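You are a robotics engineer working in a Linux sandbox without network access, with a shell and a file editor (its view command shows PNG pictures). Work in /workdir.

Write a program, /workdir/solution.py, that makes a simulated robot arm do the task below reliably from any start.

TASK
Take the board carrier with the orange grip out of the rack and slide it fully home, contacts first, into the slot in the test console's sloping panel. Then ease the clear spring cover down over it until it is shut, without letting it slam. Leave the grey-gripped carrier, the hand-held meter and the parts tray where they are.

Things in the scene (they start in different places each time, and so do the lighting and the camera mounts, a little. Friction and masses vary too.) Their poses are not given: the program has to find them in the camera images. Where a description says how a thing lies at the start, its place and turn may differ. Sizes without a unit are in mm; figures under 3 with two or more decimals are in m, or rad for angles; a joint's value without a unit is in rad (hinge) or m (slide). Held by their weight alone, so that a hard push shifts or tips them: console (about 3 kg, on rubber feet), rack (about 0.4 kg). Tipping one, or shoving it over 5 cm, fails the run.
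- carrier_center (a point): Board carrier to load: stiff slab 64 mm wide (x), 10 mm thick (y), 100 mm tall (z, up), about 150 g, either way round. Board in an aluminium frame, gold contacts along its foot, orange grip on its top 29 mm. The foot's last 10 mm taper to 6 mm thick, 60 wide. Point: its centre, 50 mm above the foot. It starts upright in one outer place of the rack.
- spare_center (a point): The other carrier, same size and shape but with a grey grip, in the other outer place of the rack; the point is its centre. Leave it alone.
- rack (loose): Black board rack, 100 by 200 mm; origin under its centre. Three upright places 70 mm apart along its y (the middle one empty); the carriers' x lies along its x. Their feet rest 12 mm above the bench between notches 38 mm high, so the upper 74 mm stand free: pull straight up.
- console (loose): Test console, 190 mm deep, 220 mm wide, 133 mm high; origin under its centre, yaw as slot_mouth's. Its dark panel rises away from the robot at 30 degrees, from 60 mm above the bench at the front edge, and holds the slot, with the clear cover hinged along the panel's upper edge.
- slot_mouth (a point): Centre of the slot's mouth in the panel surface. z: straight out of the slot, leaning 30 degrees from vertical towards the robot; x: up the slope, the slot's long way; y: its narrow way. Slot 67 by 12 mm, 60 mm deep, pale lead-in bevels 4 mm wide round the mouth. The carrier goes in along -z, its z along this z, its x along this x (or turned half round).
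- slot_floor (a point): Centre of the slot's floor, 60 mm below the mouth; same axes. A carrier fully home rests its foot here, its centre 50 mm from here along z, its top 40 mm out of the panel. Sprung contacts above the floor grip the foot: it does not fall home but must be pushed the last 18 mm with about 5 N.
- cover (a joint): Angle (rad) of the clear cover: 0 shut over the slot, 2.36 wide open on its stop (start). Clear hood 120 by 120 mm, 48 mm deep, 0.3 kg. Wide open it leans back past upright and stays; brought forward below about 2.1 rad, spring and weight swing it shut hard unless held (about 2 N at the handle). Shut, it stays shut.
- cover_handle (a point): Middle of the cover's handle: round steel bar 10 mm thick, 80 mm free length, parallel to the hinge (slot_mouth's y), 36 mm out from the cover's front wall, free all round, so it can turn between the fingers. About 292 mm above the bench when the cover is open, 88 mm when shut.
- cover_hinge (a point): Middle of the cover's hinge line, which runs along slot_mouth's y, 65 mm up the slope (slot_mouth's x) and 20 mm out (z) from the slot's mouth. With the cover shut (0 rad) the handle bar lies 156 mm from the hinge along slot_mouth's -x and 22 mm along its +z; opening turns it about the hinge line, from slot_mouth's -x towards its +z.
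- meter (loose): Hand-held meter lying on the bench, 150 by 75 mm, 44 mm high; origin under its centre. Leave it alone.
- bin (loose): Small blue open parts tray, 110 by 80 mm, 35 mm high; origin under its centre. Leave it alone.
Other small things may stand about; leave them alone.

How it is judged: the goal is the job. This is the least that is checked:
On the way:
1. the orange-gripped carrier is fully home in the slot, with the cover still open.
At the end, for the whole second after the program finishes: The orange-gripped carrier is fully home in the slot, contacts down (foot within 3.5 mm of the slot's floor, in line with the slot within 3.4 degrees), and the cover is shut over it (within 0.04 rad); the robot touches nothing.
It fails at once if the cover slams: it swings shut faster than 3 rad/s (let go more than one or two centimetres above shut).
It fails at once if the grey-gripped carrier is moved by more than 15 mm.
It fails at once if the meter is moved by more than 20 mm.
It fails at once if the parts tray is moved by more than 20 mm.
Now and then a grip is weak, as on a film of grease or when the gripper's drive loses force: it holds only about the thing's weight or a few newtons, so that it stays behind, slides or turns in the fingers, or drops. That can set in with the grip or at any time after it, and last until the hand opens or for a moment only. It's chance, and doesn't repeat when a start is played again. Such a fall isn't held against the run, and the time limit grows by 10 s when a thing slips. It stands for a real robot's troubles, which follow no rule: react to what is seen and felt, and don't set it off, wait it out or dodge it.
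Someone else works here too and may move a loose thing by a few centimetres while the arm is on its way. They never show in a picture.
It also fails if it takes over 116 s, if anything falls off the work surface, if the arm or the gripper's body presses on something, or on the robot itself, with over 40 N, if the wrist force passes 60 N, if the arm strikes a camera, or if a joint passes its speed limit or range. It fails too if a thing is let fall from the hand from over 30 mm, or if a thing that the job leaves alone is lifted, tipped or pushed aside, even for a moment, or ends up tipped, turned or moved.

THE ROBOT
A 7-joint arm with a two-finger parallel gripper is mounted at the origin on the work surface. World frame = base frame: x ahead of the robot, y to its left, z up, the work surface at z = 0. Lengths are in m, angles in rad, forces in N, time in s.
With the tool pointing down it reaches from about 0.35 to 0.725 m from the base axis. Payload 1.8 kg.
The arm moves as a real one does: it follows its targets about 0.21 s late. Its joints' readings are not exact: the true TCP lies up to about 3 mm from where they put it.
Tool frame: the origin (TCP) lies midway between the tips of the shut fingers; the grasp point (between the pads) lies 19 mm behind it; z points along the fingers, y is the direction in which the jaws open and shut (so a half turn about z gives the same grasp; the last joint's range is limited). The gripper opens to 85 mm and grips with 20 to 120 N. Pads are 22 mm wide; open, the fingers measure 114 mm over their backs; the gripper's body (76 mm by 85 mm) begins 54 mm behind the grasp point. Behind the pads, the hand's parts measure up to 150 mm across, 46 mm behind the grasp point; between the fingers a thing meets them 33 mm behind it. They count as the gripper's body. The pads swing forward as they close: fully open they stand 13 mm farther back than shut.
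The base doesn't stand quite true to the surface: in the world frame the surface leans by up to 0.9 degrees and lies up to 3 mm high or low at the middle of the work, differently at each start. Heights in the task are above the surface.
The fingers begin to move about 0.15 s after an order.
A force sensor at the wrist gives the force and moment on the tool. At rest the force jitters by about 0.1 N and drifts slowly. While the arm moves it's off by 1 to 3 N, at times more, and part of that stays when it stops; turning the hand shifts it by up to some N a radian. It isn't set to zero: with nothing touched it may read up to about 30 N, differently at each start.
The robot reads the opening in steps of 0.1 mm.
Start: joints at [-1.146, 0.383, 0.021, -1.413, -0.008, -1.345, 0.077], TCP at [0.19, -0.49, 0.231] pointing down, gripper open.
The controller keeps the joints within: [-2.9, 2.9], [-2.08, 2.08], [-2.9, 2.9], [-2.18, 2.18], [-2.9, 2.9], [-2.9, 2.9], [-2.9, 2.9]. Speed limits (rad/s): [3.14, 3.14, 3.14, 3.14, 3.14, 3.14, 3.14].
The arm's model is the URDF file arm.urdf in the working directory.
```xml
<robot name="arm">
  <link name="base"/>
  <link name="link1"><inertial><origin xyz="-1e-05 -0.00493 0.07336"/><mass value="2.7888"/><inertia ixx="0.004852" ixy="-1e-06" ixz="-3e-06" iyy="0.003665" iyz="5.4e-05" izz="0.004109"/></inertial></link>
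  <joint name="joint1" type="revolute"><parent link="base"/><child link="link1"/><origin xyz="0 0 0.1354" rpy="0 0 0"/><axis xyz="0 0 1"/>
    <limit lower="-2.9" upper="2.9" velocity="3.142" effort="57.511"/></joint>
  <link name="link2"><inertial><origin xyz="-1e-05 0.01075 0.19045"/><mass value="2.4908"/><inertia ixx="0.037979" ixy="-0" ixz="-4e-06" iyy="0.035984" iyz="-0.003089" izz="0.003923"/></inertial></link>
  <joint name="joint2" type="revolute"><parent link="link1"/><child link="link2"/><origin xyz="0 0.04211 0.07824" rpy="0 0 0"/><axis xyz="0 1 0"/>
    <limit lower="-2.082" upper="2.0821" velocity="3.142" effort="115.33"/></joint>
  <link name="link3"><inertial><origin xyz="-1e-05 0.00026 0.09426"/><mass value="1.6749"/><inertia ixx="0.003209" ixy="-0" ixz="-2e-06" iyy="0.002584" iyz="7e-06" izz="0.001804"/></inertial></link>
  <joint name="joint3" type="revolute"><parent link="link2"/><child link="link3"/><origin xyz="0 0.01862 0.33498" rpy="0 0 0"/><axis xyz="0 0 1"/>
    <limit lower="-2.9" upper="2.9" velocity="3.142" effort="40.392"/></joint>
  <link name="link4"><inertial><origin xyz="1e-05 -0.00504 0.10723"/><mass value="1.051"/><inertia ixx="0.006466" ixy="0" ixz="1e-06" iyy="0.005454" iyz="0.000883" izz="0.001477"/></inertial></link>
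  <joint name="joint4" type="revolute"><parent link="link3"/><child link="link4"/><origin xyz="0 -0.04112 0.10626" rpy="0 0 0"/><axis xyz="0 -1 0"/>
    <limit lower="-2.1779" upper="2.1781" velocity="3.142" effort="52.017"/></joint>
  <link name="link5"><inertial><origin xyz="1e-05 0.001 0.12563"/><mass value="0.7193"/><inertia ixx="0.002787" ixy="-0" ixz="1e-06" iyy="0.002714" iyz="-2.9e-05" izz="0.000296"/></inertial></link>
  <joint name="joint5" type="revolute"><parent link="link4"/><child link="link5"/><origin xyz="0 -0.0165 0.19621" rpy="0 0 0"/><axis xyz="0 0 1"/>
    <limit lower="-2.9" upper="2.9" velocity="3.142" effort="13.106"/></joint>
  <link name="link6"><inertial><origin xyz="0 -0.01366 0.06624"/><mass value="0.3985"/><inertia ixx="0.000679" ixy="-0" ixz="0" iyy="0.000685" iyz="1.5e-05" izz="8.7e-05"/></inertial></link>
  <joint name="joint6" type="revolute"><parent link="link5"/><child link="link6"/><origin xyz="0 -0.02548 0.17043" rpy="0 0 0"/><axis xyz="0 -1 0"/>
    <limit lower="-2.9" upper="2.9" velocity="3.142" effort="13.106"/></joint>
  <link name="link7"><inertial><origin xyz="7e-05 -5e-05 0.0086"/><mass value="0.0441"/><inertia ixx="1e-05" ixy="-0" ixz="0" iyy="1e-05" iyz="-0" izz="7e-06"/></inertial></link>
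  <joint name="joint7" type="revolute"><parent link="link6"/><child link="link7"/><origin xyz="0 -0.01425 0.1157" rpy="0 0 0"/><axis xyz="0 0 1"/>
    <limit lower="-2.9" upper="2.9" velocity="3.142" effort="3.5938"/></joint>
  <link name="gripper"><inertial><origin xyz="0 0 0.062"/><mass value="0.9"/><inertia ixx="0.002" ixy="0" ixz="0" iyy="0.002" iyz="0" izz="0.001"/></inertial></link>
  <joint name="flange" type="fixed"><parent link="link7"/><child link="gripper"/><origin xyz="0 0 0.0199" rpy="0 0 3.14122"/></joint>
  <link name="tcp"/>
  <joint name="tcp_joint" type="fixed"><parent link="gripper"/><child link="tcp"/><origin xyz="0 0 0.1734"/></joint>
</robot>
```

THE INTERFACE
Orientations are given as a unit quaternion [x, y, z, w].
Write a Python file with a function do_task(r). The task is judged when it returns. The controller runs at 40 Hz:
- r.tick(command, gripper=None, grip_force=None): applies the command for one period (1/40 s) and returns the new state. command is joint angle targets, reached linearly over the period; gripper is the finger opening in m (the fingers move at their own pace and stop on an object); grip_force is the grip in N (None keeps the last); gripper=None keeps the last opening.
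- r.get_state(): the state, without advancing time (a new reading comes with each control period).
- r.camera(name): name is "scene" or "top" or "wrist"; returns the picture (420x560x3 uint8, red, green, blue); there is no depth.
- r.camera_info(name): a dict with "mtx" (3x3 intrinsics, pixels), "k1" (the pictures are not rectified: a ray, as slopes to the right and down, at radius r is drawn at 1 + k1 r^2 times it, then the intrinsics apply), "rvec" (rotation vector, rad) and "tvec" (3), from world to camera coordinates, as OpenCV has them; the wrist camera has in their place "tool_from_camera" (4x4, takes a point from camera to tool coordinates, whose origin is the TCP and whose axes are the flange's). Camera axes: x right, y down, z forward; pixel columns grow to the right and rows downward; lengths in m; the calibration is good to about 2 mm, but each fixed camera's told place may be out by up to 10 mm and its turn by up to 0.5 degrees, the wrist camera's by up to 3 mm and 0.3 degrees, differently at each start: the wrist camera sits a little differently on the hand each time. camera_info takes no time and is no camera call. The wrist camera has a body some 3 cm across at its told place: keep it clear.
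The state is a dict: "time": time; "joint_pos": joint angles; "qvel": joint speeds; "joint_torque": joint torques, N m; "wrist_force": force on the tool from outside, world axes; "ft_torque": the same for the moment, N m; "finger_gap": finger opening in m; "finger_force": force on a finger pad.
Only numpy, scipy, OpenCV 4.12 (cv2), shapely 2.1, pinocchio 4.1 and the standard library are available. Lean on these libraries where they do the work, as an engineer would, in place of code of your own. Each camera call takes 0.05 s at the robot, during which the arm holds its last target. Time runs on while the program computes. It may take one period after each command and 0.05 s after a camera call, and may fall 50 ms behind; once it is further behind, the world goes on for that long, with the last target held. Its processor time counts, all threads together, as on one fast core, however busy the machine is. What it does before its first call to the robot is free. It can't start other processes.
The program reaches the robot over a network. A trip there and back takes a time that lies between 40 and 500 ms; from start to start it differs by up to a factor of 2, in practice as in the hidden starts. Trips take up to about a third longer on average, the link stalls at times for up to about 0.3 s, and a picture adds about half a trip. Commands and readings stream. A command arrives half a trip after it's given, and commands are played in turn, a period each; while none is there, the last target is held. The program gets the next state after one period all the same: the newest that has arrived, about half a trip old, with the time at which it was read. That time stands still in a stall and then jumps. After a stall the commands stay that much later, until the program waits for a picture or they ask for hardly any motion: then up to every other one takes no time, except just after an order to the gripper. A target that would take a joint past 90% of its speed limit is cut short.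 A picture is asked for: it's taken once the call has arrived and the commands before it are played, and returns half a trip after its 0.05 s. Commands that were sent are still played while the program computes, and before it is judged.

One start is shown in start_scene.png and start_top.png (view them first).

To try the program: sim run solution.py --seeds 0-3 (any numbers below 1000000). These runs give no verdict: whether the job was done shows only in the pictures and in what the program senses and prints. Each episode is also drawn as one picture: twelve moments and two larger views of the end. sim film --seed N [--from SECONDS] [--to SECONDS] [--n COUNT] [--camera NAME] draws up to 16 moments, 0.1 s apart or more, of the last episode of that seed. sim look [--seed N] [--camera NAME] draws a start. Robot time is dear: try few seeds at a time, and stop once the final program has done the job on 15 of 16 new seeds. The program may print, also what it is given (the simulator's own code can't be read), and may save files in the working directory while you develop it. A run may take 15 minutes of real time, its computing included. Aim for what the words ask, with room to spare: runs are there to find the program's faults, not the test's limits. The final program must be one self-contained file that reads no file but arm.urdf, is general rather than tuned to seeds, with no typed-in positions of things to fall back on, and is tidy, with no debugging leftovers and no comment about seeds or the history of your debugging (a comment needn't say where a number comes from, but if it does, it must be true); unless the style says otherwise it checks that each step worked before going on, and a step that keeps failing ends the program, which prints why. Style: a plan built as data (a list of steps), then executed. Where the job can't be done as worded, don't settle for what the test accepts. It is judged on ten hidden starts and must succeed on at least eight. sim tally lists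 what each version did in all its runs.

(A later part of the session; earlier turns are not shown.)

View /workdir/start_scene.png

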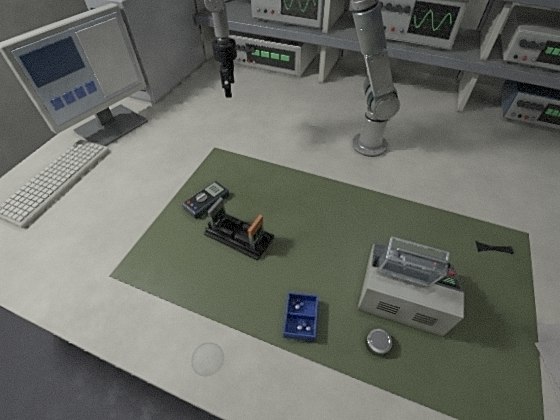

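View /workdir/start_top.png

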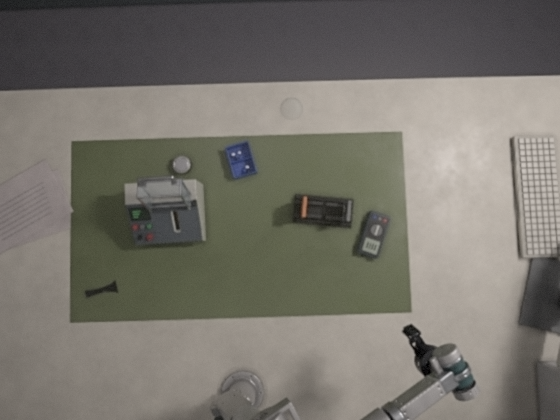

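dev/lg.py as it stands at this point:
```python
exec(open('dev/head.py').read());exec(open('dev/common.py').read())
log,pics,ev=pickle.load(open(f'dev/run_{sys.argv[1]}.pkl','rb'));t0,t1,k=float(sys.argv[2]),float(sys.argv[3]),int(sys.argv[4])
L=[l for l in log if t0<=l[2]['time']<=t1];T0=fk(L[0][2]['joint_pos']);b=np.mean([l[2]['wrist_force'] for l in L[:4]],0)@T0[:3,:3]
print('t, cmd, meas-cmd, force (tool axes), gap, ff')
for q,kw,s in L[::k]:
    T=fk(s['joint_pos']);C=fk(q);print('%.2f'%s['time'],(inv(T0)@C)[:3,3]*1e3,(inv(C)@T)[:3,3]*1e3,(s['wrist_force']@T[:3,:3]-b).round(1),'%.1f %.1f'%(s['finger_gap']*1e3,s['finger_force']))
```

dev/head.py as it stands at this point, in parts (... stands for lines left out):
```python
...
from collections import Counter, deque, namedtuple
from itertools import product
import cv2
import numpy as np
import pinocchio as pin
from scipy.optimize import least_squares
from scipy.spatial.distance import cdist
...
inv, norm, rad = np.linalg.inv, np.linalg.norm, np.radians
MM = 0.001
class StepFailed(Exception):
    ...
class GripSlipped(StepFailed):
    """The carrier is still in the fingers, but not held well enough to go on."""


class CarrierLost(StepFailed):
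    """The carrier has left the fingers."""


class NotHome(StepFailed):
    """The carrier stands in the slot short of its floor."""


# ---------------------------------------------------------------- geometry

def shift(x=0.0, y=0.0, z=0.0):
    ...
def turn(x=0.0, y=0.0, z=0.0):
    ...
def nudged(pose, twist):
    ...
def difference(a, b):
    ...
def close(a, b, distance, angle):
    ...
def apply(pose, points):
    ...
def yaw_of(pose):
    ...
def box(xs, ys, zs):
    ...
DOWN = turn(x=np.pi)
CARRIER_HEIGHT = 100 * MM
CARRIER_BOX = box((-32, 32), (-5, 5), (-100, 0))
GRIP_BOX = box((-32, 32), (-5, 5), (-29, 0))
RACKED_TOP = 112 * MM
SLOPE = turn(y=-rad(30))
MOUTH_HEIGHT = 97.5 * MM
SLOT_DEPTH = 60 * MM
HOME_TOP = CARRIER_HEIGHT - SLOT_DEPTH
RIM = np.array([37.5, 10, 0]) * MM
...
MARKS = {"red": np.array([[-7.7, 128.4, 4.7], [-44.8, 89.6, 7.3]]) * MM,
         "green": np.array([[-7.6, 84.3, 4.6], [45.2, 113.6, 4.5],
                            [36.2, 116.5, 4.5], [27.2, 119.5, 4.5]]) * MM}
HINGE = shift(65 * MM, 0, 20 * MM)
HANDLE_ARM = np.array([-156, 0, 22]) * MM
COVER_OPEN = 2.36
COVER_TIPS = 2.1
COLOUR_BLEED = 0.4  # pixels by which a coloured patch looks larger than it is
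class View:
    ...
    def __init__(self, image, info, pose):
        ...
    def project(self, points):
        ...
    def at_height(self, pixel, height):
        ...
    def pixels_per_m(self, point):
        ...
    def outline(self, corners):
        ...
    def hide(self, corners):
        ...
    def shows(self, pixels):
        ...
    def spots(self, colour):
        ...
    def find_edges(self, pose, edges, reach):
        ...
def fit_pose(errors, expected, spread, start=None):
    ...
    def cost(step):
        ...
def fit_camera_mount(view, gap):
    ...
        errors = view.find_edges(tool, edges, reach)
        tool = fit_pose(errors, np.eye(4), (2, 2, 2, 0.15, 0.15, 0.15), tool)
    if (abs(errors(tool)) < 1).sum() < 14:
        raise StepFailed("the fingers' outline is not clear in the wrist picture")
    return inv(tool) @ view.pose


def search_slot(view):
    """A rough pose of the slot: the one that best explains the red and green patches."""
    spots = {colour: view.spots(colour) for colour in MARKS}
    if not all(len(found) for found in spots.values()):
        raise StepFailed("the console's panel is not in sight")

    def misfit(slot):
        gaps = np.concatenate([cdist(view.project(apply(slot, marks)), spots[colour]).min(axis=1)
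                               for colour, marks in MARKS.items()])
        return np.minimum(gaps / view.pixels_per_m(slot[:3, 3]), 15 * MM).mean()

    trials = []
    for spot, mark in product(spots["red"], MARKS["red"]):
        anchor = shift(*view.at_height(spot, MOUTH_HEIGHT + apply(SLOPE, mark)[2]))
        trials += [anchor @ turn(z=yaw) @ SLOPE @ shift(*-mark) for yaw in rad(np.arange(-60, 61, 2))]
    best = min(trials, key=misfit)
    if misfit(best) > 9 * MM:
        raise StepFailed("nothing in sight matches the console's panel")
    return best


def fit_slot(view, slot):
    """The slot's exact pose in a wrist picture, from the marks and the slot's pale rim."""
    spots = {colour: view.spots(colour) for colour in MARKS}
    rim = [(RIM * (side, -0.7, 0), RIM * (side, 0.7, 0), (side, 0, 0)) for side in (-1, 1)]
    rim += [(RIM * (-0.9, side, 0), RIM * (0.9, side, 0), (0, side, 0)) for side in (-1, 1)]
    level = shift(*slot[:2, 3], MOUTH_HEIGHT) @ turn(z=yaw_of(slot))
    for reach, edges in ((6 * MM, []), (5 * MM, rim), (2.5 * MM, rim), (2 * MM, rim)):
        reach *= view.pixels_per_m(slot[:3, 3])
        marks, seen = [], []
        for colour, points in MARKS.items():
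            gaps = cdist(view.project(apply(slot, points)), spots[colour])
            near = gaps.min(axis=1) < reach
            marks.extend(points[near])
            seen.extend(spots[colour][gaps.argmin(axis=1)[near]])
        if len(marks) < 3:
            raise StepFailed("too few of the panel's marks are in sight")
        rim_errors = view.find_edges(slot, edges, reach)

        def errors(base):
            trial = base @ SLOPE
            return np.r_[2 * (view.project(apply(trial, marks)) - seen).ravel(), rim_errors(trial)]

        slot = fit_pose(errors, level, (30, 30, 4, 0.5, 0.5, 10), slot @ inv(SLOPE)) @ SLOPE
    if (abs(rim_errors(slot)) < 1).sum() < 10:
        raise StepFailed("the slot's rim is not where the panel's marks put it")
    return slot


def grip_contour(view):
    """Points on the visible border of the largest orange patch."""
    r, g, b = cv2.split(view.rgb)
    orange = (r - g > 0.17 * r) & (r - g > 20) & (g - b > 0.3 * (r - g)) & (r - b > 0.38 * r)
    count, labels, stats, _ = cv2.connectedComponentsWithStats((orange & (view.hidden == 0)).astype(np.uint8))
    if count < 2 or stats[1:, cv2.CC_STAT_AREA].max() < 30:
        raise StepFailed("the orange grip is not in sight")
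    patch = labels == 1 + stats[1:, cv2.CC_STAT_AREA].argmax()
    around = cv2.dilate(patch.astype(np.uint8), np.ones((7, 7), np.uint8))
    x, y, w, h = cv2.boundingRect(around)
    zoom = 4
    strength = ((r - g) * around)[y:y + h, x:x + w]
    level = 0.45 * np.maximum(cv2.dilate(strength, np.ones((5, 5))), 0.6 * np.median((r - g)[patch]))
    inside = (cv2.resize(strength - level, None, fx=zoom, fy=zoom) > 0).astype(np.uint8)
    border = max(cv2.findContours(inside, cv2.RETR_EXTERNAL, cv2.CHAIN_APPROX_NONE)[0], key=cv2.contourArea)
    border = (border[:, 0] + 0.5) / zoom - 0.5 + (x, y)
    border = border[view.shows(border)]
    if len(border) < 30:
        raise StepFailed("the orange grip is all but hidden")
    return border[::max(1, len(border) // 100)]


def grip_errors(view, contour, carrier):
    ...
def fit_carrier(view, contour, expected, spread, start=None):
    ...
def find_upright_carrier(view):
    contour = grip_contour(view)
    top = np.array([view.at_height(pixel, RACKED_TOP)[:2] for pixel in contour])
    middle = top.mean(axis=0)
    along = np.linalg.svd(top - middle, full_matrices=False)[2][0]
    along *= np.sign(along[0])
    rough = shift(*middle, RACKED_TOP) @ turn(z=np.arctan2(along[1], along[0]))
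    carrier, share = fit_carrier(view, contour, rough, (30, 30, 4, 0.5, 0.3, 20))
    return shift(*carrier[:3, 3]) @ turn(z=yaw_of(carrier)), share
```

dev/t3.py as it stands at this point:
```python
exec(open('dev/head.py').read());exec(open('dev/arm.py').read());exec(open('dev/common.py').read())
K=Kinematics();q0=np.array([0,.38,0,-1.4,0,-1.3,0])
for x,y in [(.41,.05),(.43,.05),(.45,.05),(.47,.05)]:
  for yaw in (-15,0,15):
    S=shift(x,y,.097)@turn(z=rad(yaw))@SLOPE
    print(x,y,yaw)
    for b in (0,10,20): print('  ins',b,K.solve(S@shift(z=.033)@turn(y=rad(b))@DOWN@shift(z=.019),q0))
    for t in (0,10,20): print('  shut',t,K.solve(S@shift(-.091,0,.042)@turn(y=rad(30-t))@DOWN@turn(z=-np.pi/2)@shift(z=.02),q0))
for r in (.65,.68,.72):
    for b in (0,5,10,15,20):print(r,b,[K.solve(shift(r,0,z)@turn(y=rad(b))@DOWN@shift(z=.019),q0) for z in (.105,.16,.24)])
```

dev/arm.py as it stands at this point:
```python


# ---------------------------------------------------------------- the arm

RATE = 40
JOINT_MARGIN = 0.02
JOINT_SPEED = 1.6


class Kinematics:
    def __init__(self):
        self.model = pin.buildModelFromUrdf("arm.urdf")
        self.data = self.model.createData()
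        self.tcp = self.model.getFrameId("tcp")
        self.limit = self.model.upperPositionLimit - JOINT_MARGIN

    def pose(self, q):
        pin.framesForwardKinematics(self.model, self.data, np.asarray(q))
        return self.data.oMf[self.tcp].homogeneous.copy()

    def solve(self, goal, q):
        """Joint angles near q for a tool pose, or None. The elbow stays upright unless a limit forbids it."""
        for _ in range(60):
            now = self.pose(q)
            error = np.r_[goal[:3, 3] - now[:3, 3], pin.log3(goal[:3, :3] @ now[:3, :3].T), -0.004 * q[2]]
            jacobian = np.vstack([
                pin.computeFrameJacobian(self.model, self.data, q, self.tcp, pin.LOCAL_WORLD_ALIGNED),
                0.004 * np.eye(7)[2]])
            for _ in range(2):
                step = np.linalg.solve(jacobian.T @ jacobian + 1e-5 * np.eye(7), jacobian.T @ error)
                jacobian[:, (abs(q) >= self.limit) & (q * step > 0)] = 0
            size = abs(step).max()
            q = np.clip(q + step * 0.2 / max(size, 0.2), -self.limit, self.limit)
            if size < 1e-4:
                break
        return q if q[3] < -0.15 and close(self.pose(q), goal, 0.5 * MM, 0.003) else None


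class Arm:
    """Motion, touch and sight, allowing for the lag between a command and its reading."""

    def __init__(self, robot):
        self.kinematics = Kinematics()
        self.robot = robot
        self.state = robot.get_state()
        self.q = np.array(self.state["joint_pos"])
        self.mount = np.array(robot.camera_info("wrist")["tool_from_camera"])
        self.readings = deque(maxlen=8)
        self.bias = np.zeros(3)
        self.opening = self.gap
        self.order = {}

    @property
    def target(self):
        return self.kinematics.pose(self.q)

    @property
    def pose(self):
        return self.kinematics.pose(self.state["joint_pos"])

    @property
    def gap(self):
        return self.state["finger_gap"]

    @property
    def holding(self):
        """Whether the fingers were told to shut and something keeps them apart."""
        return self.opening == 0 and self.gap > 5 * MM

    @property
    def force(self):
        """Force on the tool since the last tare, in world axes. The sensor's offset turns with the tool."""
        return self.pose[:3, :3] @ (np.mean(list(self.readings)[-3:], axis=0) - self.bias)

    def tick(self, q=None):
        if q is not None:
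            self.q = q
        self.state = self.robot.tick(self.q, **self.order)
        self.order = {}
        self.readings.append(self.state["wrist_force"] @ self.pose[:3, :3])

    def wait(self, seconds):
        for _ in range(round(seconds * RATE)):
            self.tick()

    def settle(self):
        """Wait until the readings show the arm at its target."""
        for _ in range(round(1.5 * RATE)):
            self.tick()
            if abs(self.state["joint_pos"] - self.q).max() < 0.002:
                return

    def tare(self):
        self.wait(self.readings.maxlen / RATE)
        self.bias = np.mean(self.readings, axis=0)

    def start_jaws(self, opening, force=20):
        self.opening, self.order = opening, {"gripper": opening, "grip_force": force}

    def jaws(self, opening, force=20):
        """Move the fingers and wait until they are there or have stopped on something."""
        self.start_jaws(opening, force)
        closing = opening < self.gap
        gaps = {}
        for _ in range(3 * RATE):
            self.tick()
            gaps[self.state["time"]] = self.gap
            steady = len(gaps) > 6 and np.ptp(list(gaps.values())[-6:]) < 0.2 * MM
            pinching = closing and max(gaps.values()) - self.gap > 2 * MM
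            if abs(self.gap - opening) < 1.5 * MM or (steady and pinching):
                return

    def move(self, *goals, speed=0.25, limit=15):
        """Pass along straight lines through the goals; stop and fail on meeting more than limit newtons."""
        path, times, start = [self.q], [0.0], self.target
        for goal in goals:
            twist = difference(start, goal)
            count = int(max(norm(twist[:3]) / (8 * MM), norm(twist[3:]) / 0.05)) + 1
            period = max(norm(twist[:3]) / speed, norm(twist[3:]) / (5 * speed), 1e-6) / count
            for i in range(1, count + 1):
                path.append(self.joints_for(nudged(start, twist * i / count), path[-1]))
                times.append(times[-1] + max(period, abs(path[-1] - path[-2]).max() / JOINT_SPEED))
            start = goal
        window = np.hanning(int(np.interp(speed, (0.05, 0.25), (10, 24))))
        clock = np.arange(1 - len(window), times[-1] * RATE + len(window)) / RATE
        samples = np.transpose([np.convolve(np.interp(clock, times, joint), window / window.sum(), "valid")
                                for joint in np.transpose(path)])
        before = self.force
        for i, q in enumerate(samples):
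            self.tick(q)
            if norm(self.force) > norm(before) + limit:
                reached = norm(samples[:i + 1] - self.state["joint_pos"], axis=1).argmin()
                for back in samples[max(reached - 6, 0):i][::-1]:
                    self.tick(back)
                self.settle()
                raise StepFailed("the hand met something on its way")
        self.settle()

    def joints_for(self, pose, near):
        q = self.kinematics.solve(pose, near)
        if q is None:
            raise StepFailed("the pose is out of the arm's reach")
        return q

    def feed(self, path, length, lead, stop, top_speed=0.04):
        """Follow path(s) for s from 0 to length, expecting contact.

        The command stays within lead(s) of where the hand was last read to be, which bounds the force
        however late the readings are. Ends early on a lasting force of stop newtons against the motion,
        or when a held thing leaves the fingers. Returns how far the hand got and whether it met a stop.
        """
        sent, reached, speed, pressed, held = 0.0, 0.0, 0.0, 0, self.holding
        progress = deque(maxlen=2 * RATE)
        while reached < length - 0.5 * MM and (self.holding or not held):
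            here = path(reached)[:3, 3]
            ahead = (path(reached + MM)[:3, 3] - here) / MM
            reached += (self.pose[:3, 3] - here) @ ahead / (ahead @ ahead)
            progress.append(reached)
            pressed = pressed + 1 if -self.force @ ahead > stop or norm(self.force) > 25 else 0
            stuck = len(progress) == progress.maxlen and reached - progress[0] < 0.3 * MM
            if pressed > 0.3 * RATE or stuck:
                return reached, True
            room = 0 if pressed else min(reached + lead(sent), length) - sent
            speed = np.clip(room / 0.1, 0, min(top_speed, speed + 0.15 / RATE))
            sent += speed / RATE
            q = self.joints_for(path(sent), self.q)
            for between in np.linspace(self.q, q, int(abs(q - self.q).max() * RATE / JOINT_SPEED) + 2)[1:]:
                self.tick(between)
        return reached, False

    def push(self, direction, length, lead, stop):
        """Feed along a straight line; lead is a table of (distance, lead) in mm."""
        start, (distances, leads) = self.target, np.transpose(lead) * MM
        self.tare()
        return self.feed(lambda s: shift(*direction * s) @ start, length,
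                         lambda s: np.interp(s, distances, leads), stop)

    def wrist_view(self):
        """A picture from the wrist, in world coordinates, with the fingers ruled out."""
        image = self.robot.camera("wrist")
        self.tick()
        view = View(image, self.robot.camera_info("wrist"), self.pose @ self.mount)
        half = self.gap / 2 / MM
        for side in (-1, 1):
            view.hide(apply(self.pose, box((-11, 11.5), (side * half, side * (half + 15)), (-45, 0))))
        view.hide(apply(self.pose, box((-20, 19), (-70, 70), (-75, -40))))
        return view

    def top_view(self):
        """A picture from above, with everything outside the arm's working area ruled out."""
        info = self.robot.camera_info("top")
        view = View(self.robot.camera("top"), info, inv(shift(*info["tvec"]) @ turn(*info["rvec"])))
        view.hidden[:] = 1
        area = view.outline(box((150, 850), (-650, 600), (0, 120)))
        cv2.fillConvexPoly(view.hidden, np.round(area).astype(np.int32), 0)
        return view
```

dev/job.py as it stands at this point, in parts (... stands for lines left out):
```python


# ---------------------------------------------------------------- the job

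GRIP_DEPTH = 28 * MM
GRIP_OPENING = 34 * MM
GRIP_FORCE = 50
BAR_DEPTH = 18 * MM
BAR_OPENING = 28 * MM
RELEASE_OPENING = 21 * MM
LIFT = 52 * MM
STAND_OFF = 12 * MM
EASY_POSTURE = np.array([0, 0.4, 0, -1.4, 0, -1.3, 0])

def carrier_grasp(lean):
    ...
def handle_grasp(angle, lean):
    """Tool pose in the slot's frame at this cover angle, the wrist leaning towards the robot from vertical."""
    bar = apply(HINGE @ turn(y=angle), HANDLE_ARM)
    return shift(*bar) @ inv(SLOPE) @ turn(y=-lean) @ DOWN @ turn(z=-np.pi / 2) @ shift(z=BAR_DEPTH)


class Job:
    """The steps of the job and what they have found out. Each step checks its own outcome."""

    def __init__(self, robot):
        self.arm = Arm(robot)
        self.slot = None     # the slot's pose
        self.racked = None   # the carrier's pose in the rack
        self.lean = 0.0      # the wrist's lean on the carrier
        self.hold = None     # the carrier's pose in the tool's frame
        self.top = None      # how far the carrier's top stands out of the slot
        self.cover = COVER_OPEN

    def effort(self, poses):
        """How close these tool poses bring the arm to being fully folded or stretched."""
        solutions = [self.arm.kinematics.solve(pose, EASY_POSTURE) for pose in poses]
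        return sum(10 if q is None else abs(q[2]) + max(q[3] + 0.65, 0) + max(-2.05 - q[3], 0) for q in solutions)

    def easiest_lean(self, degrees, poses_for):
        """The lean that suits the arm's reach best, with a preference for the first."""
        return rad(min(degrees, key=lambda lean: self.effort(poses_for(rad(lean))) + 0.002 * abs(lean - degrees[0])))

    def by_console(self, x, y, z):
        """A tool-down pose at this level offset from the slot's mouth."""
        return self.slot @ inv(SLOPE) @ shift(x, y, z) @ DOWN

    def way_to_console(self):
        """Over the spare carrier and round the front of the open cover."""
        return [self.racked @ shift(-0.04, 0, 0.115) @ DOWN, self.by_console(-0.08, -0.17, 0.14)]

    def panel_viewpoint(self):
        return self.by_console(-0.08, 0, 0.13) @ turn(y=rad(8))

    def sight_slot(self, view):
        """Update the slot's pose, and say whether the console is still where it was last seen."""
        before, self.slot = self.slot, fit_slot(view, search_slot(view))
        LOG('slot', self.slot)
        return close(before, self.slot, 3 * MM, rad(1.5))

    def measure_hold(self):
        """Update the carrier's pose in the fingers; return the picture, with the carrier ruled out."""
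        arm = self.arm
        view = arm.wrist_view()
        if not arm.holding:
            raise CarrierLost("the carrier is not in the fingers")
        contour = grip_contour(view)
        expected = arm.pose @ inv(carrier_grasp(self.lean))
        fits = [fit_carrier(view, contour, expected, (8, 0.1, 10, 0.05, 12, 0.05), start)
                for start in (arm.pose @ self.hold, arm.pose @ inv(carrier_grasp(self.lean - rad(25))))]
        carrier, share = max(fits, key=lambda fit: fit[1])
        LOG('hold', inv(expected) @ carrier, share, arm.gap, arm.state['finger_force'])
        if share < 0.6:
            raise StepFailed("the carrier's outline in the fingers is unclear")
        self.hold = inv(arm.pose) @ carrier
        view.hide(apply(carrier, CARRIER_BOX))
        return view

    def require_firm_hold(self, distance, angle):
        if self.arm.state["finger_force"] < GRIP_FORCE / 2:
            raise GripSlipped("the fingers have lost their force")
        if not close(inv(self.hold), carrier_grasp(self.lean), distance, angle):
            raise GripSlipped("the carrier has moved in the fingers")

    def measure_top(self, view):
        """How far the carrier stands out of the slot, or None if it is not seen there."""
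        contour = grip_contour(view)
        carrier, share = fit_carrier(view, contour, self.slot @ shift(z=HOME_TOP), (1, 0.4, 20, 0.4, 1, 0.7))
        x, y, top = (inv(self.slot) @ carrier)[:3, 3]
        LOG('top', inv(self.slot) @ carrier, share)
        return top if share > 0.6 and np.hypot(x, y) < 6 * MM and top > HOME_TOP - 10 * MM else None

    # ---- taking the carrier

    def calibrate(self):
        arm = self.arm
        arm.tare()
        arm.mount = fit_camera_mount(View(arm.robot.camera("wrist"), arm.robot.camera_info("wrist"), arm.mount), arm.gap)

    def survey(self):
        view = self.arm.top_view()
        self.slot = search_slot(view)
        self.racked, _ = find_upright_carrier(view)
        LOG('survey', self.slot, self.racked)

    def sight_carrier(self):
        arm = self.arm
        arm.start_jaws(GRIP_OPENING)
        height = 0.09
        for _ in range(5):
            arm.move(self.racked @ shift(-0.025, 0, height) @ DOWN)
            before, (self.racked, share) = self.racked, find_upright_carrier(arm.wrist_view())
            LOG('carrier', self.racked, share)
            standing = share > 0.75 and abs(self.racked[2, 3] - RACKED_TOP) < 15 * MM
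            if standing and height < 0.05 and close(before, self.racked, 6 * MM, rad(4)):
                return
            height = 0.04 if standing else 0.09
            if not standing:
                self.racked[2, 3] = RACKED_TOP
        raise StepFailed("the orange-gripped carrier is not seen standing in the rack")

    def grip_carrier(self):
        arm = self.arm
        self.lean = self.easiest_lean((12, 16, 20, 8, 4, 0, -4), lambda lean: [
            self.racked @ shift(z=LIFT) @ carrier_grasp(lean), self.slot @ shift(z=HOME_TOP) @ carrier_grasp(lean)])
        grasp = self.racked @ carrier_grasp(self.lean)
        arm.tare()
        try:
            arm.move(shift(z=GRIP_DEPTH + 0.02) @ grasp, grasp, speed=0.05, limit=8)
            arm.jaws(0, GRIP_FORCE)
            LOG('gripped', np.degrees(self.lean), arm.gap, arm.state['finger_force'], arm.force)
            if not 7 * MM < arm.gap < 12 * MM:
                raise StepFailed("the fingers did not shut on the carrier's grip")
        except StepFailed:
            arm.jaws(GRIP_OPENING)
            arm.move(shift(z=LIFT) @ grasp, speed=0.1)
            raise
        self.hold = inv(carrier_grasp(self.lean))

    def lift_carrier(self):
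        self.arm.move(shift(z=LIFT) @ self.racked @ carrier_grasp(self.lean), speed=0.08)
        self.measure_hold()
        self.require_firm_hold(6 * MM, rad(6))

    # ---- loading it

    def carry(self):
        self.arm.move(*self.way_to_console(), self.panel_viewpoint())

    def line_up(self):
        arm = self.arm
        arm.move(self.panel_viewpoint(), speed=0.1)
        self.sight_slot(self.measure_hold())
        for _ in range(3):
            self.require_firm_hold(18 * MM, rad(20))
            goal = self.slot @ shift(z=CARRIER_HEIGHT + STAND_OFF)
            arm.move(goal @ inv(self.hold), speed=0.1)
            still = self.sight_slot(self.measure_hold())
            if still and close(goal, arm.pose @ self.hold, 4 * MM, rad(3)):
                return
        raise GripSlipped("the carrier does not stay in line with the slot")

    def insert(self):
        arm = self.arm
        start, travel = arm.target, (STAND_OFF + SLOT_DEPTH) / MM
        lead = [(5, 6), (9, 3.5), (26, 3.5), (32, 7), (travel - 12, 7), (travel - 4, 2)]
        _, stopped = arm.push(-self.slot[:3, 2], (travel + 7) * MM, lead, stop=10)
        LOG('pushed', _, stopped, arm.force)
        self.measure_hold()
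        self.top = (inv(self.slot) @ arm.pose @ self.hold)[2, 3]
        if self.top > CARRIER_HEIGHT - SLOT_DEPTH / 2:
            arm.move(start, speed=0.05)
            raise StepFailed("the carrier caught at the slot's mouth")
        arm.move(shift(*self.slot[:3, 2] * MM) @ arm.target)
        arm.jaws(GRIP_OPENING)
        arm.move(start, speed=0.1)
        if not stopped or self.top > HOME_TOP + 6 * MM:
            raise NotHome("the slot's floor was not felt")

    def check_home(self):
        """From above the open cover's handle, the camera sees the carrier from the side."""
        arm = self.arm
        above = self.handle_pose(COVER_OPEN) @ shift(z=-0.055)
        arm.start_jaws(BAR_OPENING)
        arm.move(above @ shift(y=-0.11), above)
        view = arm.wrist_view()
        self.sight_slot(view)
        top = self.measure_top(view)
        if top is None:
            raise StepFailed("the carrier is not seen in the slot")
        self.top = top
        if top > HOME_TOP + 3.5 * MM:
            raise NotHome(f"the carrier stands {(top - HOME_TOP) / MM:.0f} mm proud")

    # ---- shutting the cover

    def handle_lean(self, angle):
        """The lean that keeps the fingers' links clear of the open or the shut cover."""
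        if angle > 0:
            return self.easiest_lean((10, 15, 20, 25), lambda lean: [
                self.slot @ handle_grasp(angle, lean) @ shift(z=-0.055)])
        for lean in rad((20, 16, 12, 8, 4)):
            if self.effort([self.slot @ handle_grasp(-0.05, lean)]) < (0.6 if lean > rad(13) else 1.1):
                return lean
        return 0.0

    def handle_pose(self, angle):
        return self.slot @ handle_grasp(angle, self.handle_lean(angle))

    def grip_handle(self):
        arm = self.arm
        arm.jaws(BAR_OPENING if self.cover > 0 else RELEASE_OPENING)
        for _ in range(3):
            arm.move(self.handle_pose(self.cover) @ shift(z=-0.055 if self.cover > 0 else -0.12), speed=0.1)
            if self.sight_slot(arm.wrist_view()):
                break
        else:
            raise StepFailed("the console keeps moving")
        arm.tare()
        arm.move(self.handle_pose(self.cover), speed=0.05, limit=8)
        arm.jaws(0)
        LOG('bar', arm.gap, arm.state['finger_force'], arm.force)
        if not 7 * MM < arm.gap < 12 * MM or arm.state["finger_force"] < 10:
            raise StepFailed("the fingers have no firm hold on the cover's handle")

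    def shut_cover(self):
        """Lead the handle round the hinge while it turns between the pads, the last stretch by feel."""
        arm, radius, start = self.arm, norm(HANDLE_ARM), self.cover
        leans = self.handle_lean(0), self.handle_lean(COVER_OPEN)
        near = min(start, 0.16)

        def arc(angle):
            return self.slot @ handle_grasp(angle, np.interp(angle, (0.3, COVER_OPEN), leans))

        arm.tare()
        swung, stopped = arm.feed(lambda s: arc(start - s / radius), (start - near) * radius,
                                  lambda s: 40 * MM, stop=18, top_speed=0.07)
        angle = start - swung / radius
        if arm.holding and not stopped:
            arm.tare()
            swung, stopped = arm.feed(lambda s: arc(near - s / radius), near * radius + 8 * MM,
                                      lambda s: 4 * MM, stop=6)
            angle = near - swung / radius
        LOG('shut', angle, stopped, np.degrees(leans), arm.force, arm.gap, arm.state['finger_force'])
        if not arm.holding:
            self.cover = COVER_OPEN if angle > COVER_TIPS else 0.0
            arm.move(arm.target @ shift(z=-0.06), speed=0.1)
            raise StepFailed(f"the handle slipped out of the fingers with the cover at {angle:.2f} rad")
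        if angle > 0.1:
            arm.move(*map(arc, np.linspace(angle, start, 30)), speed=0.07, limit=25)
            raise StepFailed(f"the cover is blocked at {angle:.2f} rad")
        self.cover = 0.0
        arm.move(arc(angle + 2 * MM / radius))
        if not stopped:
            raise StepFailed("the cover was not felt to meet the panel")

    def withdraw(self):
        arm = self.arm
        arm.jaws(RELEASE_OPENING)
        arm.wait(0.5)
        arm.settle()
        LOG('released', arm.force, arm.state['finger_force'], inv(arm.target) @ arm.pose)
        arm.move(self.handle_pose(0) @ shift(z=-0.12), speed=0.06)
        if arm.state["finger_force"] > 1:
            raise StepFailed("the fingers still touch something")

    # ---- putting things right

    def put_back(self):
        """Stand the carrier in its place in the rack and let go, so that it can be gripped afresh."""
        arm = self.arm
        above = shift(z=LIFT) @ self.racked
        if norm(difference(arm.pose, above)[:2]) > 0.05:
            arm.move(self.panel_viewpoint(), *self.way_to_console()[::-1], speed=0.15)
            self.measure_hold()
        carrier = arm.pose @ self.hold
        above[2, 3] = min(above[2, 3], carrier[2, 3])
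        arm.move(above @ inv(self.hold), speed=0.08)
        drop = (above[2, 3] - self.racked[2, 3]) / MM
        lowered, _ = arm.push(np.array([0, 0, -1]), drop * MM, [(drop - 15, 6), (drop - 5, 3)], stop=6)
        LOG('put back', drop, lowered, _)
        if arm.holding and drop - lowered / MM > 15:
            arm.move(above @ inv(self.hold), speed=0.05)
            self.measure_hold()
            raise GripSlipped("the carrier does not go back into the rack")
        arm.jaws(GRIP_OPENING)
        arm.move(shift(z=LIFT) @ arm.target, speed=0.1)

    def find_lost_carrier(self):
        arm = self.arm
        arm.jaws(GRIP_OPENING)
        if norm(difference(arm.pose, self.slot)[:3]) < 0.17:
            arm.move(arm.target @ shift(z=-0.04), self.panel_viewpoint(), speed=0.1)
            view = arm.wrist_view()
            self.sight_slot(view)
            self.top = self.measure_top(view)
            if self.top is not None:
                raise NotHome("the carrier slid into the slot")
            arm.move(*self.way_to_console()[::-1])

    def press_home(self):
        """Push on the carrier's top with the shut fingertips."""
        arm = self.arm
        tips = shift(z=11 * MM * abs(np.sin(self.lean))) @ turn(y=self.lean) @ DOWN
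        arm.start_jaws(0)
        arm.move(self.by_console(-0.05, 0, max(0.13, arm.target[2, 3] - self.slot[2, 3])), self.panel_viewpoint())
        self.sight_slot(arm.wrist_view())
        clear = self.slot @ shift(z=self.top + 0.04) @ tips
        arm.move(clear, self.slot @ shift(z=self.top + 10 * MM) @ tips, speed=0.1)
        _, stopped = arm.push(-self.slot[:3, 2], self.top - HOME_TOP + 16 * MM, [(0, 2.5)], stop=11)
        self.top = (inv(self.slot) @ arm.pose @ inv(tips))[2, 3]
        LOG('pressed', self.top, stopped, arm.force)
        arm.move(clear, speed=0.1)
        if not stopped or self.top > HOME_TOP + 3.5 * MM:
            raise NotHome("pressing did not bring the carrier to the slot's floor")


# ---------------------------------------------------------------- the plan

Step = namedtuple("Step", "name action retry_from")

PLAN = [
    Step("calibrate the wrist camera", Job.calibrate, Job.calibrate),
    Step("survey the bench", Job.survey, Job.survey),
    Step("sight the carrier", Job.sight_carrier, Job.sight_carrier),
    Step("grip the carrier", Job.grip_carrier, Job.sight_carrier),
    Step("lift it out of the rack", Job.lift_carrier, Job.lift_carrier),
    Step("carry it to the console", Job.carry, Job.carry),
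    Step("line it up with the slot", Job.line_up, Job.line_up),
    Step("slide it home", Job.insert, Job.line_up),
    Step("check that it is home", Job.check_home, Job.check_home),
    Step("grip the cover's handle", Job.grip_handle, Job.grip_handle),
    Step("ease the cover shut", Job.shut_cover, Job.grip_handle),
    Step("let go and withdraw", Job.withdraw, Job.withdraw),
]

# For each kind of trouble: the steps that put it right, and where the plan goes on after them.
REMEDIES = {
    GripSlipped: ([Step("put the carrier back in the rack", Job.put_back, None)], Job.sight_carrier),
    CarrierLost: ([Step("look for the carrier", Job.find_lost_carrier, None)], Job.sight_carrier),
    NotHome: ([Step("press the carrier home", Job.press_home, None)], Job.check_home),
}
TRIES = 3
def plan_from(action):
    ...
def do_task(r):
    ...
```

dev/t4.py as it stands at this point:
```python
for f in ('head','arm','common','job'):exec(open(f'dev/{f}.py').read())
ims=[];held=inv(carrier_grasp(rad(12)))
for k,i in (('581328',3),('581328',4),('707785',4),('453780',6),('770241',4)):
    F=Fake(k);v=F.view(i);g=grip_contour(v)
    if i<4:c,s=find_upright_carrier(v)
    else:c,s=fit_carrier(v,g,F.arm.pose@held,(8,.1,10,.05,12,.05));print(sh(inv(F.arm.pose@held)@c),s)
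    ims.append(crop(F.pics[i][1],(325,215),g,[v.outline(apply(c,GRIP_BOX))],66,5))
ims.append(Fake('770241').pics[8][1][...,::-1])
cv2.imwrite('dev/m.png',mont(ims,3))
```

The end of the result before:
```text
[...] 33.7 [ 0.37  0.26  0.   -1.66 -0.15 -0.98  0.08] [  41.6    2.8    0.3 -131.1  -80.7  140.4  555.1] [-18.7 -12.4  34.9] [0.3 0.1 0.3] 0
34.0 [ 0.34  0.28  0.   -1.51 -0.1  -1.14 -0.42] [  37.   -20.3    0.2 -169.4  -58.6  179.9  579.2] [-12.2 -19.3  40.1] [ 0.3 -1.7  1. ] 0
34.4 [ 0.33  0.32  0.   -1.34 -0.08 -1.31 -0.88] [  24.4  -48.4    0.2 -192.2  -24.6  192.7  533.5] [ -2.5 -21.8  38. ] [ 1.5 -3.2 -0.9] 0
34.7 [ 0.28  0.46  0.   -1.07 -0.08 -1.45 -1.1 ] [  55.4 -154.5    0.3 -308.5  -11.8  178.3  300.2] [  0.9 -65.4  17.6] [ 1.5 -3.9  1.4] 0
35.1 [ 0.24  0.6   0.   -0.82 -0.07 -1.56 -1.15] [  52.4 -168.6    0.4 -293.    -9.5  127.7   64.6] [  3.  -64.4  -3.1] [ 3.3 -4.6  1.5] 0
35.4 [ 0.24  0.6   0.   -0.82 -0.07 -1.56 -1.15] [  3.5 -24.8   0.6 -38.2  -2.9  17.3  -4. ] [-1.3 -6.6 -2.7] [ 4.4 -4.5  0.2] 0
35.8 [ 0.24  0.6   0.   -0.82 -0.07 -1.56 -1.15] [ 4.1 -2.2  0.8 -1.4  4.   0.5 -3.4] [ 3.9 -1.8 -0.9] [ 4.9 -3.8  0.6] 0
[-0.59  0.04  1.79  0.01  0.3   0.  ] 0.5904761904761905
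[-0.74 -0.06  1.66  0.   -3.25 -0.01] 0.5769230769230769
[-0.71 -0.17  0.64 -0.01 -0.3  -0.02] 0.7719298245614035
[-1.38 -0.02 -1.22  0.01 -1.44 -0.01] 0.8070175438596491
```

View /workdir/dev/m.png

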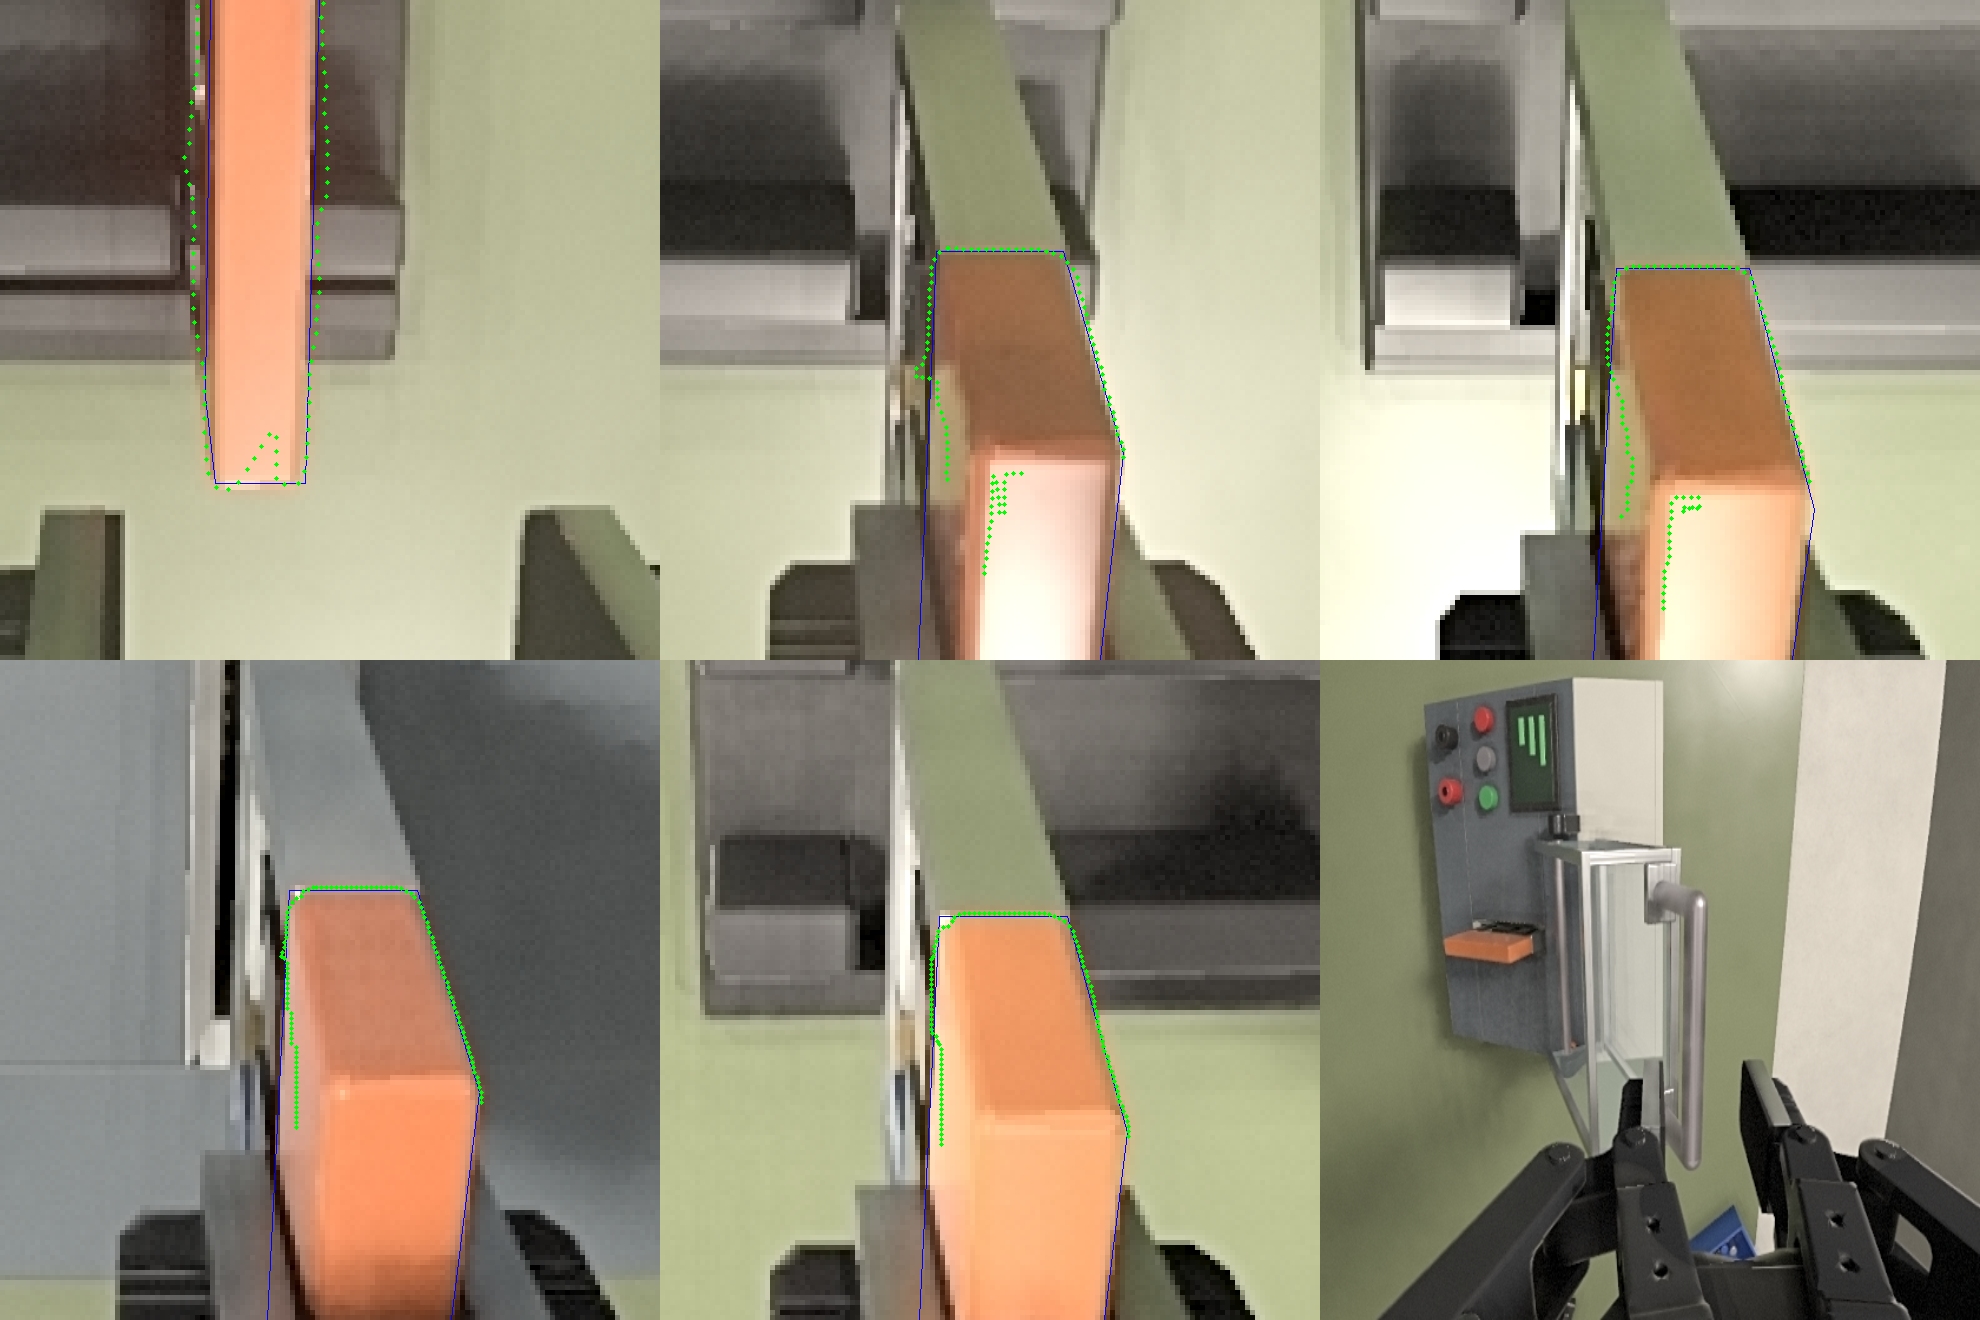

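```bash
cd /workdir; python3 - <<'E'
def sub(f,*pairs):
    s=open(f).read()
    for a,b in pairs:
        assert s.count(a)==1,(f,a,s.count(a));s=s.replace(a,b)
    open(f,'w').write(s)
open('dev/sub.py','w').write('''def sub(f,*pairs):
    s=open(f).read()
    for a,b in pairs:
        assert s.count(a)==1,(f,a,s.count(a));s=s.replace(a,b)
    open(f,'w').write(s)
def between(f,a,b,new):
    s=open(f).read();i=s.index(a);j=s.index(b,i);open(f,'w').write(s[:i]+new+s[j:])
''')
exec(open('dev/sub.py').read())
sub('dev/head.py',('''    border = (border[:, 0] + 0.5) / zoom - 0.5 + (x, y)
''','''    # Glare bites into the patch; the true border is convex.
    hull = cv2.convexHull(border)
    border = np.array([point for point in border[:, 0].tolist() if cv2.pointPolygonTest(hull, point, True) < 1.5 * zoom])
    border = (border + 0.5) / zoom - 0.5 + (x, y)
'''),
('''class NotHome''','''class HandleSlipped(StepFailed):
    """The cover's handle has slid in the fingers or out of them."""


class NotHome'''),
('''def search_slot(view):
    """A rough pose of the slot: the one that best explains the red and green patches."""''','''def search_slot(view, height):
    """A rough pose of the slot at this height: the one that best explains the red and green patches."""'''),
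("spot, MOUTH_HEIGHT + apply","spot, height + apply"),
("shift(*slot[:2, 3], MOUTH_HEIGHT) @ turn(z=yaw_of(slot))","slot @ inv(SLOPE)"),
("reach *= view.pixels_per_m(slot[:3, 3])","reach *= max(view.pixels_per_m(slot[:3, 3]), 1 / MM)"),
("(5 * MM, rim), (2.5","(4 * MM, []), (3.5 * MM, rim), (2.5"),
("(30, 30, 4, 0.5, 0.5, 10)","(30, 30, 3, 0.5, 0.5, 10)"),
)
sub('dev/arm.py',('''    def settle(self):
        """Wait until the readings show the arm at its target."""
        for _ in range(round(1.5 * RATE)):
            self.tick()
            if abs(self.state["joint_pos"] - self.q).max() < 0.002:''','''    def settle(self, patience=1.5):
        """Wait until the readings show the arm at rest at its target."""
        for _ in range(round(patience * RATE)):
            self.tick()
            if abs(self.state["joint_pos"] - self.q).max() < 0.004 and abs(self.state["qvel"]).max() < 0.015:'''),
("while reached < length - 0.5 * MM and","while reached < length - lead(length) / 5 and"),
("                return reached, True\n","                return reached, -self.force @ ahead > stop / 2\n"),
("abs(q - self.q).max() * RATE / JOINT_SPEED","abs(q - self.q).max() * RATE / (JOINT_SPEED / 2)"),
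("box((-11, 11.5), (side * half, side * (half + 15)), (-45, 0))","box((-11, 10), (side * half, side * (half + 15)), (-45, -2))"))
sub('dev/job.py',("fit_slot(view, search_slot(view))","fit_slot(view, search_slot(view, self.slot[2, 3]))"),
("self.slot = search_slot(view)","self.slot = search_slot(view, MOUTH_HEIGHT)"),
('''        before, self.slot =''','''        if self.top is not None:
            view.hide(apply(self.slot, box((-32, 32), (-5, 5), (0, self.top / MM))))
        before, self.slot ='''),
('''        if share < 0.6:
            raise StepFailed("the carrier's outline in the fingers is unclear")''','''        if share < 0.35:
            raise GripSlipped("the carrier's outline does not fit any way of holding it")'''),
("BAR_DEPTH = 18","BAR_DEPTH = 15"),
('''        self.top = (inv(self.slot) @ arm.pose @ self.hold)[2, 3]
        if self.top >''','''        top = (inv(self.slot) @ arm.pose @ self.hold)[2, 3]
        if top >'''),
("        arm.move(shift(*self.slot[:3, 2] * MM) @ arm.target)\n","        self.top = top\n"),
('''        contour = grip_contour(view)
        carrier, share = fit_carrier(view, contour, self.slot''','''        contour = grip_contour(view)
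        self.sight_slot(view)
        carrier, share = fit_carrier(view, contour, self.slot'''),
('''        view = arm.wrist_view()
        self.sight_slot(view)
        top = self.measure_top(view)''','''        top = self.measure_top(arm.wrist_view())'''),
('''            view = arm.wrist_view()
            self.sight_slot(view)
            self.top = self.measure_top(view)''','''            self.top = self.measure_top(arm.wrist_view())'''),
('''        if arm.holding and not stopped:
''','''        if arm.holding and not stopped:
            arm.wait(0.3)
'''),
("near * radius + 8 * MM","near * radius + 14 * MM"),
('raise StepFailed(f"the handle slipped','raise HandleSlipped(f"the handle slipped'),
("            arm.move(*map(arc, np.linspace(angle, start, 30)), speed=0.07, limit=25)\n","            self.cover = angle\n"),
("        arm.move(arc(angle + 2 * MM / radius))\n",""),
('raise StepFailed("the cover was not felt','raise HandleSlipped("the cover was not felt'),
("        arm.settle()\n        LOG('rel","        arm.settle(patience=5)\n        LOG('rel"),
("Job.shut_cover, Job.grip_handle","Job.shut_cover, Job.shut_cover"),
("Job.check_home),\n}","Job.check_home),\n    HandleSlipped: ([], Job.grip_handle),\n}"),
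)
E
cat > dev/t5.py <<'E'
for f in ('head','arm','common','job'):exec(open(f'dev/{f}.py').read())
for k in sys.argv[1:]:
    F=Fake(k);S=None;print(k)
    for i in range(5,len(F.pics)):
        v=F.view(i)
        try:
            far=F.arm.pose[2,3]>.27
            if far:g=grip_contour(v);v.hide(apply(S,box((-32,32),(-5,5),(0,40))))
            S0=search_slot(v,.0975 if S is None else S[2,3]);S=fit_slot(v,S0);print(i,sh(S0)[:4],sh(S),np.concatenate([cdist(v.project(apply(S,m)),v.spots(c)).min(1) for c,m in MARKS.items()]).round(1))
        except StepFailed as e:print(i,e,sh(S0))
E
python3 dev/t5.py 770241 156091 130008 453780
python3 - <<'E'
import pickle,numpy as np
log,_,_=pickle.load(open('dev/run_156091.pkl','rb'))
print([(round(s['time'],1),abs(s['qvel']).argmax(),abs(s['qvel']).max().round(2)) for q,k,s in log if abs(s['qvel']).max()>1.65])
E
```

```text
770241
5 [559.45 220.24  97.5    2.  ] [558.37 220.71  97.01   1.66 -30.54  -0.28] [0.  0.5 0.2 0.3 5.5 6.7]
6 [559.65 220.16  97.01   2.  ] [558.65 220.55  96.06   1.58 -30.57  -0.01] [0.2 0.9 0.6 0.2 0.4 0.1]
7 [560.06 220.87  96.06   2.  ] [558.61 220.79  96.47   1.66 -30.2   -0.2 ] [  1.  112.8 116.8   0.4   0.1   0.5]
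8 the slot's rim is not where the panel's marks put it [560.07 221.51  96.47   2.   -30.     0.  ]
9 [559.69 221.87  96.47   2.  ] [558.85 221.53  97.22   1.42 -29.92   0.06] [0.3 0.7 0.5 9.1 0.3 9.6]
10 the slot's rim is not where the panel's marks put it [559.95 221.18  97.22   2.   -30.     0.  ]
11 the slot's rim is not where the panel's marks put it [559.76 221.17  97.22   2.   -30.     0.  ]
12 the slot's rim is not where the panel's marks put it [559.67 221.35  97.22   2.   -30.     0.  ]
13 [559.61 221.6   97.22   2.  ] [558.28 221.46  96.54   1.35 -29.97   0.04] [ 0.2  0.7  0.4  9.1  0.8 10.6]
14 the slot's rim is not where the panel's marks put it [559.78 221.59  96.54   2.   -30.     0.  ]
156091
5 [436.28  92.79  97.5   -8.  ] [436.87  91.01 101.53  -7.51 -30.31   0.01] [0.2 0.9 0.5 0.4 0.  0.1]
6 [436.21  90.85 101.53  -8.  ] [437.39  90.86 101.42  -7.42 -30.42  -0.05] [0.1 0.8 0.2 0.4 0.4 0.1]
7 [436.82  91.2  101.42  -8.  ] [437.9   91.04 101.49  -7.27 -29.9   -0.04] [  1.1 113.8 120.4  20.4   0.2   0.2]
8 [437.04  90.58 101.49  -8.  ] [437.9   90.41 101.38  -7.9  -29.98   0.04] [0.7 0.5 0.4 9.1 0.3 9.5]
9 [436.91  91.   101.38  -8.  ] [438.36  90.68 101.48  -7.63 -30.05   0.07] [0.7 0.5 0.4 9.1 0.3 9.3]
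10 [440.45  93.4  101.48  -8.  ] [439.88  93.24 101.75  -8.34 -29.98  -0.04] [ 0.3  0.5  0.4  8.6  0.8 10. ]
11 [441.12  93.05 101.75  -8.  ] [438.49  93.48 100.89  -9.04 -30.05  -0.45] [1.4 0.9 0.2 9.1 0.2 9.3]
130008
5 [541.21 129.08  97.5  -10.  ] [538.85 128.26 100.49 -10.95 -29.95  -0.02] [0.1 0.7 0.1 1.3 0.1 1.8]
6 [553.06 119.38 100.49 -12.  ] [555.25 119.39 100.46 -10.88 -29.99  -0.36] [0.1 0.6 0.4 1.9 0.4 0.2]
7 [553.45 119.04 100.46 -12.  ] [555.98 118.77 100.11 -10.94 -30.11   0.12] [0.  0.8 0.2 0.6 1.3 0.3]
8 [553.88 119.9  100.11 -12.  ] [556.13 119.81  99.62 -10.93 -30.03   0.04] [  0.4 110.6 114.5   2.    1.3   0.2]
9 [559.21 119.63  99.62 -10.  ] [557.47 119.41 101.1  -11.07 -29.99   0.21] [ 0.2  0.6  0.4  7.9  1.4 10.6]
10 [559.04 120.46 101.1  -10.  ] [557.34 119.6  105.3  -11.76 -30.07   0.57] [0.9 0.5 0.9 9.4 0.1 9.3]
453780
5 [524.05 229.94  97.5   -6.  ] [523.69 227.89 101.7   -6.01 -29.73   0.13] [0.5 0.5 0.5 0.3 0.1 0.4]
6 [523.61 228.29 101.7   -6.  ] [523.7  228.13 101.94  -6.02 -30.06   0.23] [0.1 0.1 0.2 1.7 0.3 0.5]
7 [523.92 228.57 101.94  -6.  ] [524.11 228.33 101.86  -5.91 -29.97   0.07] [  0.4 112.6 116.9   2.4   0.3   0.1]
8 [524.03 228.93 101.86  -6.  ] [524.63 229.07 102.33  -5.86 -29.99   0.2 ] [ 0.2  0.1  0.2  7.7  1.7 10.8]
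9 [523.85 229.65 102.33  -6.  ] [523.85 229.83 101.48  -5.92 -29.95   0.17] [ 0.3  0.2  0.3  7.6  1.7 10.8]
[]
```

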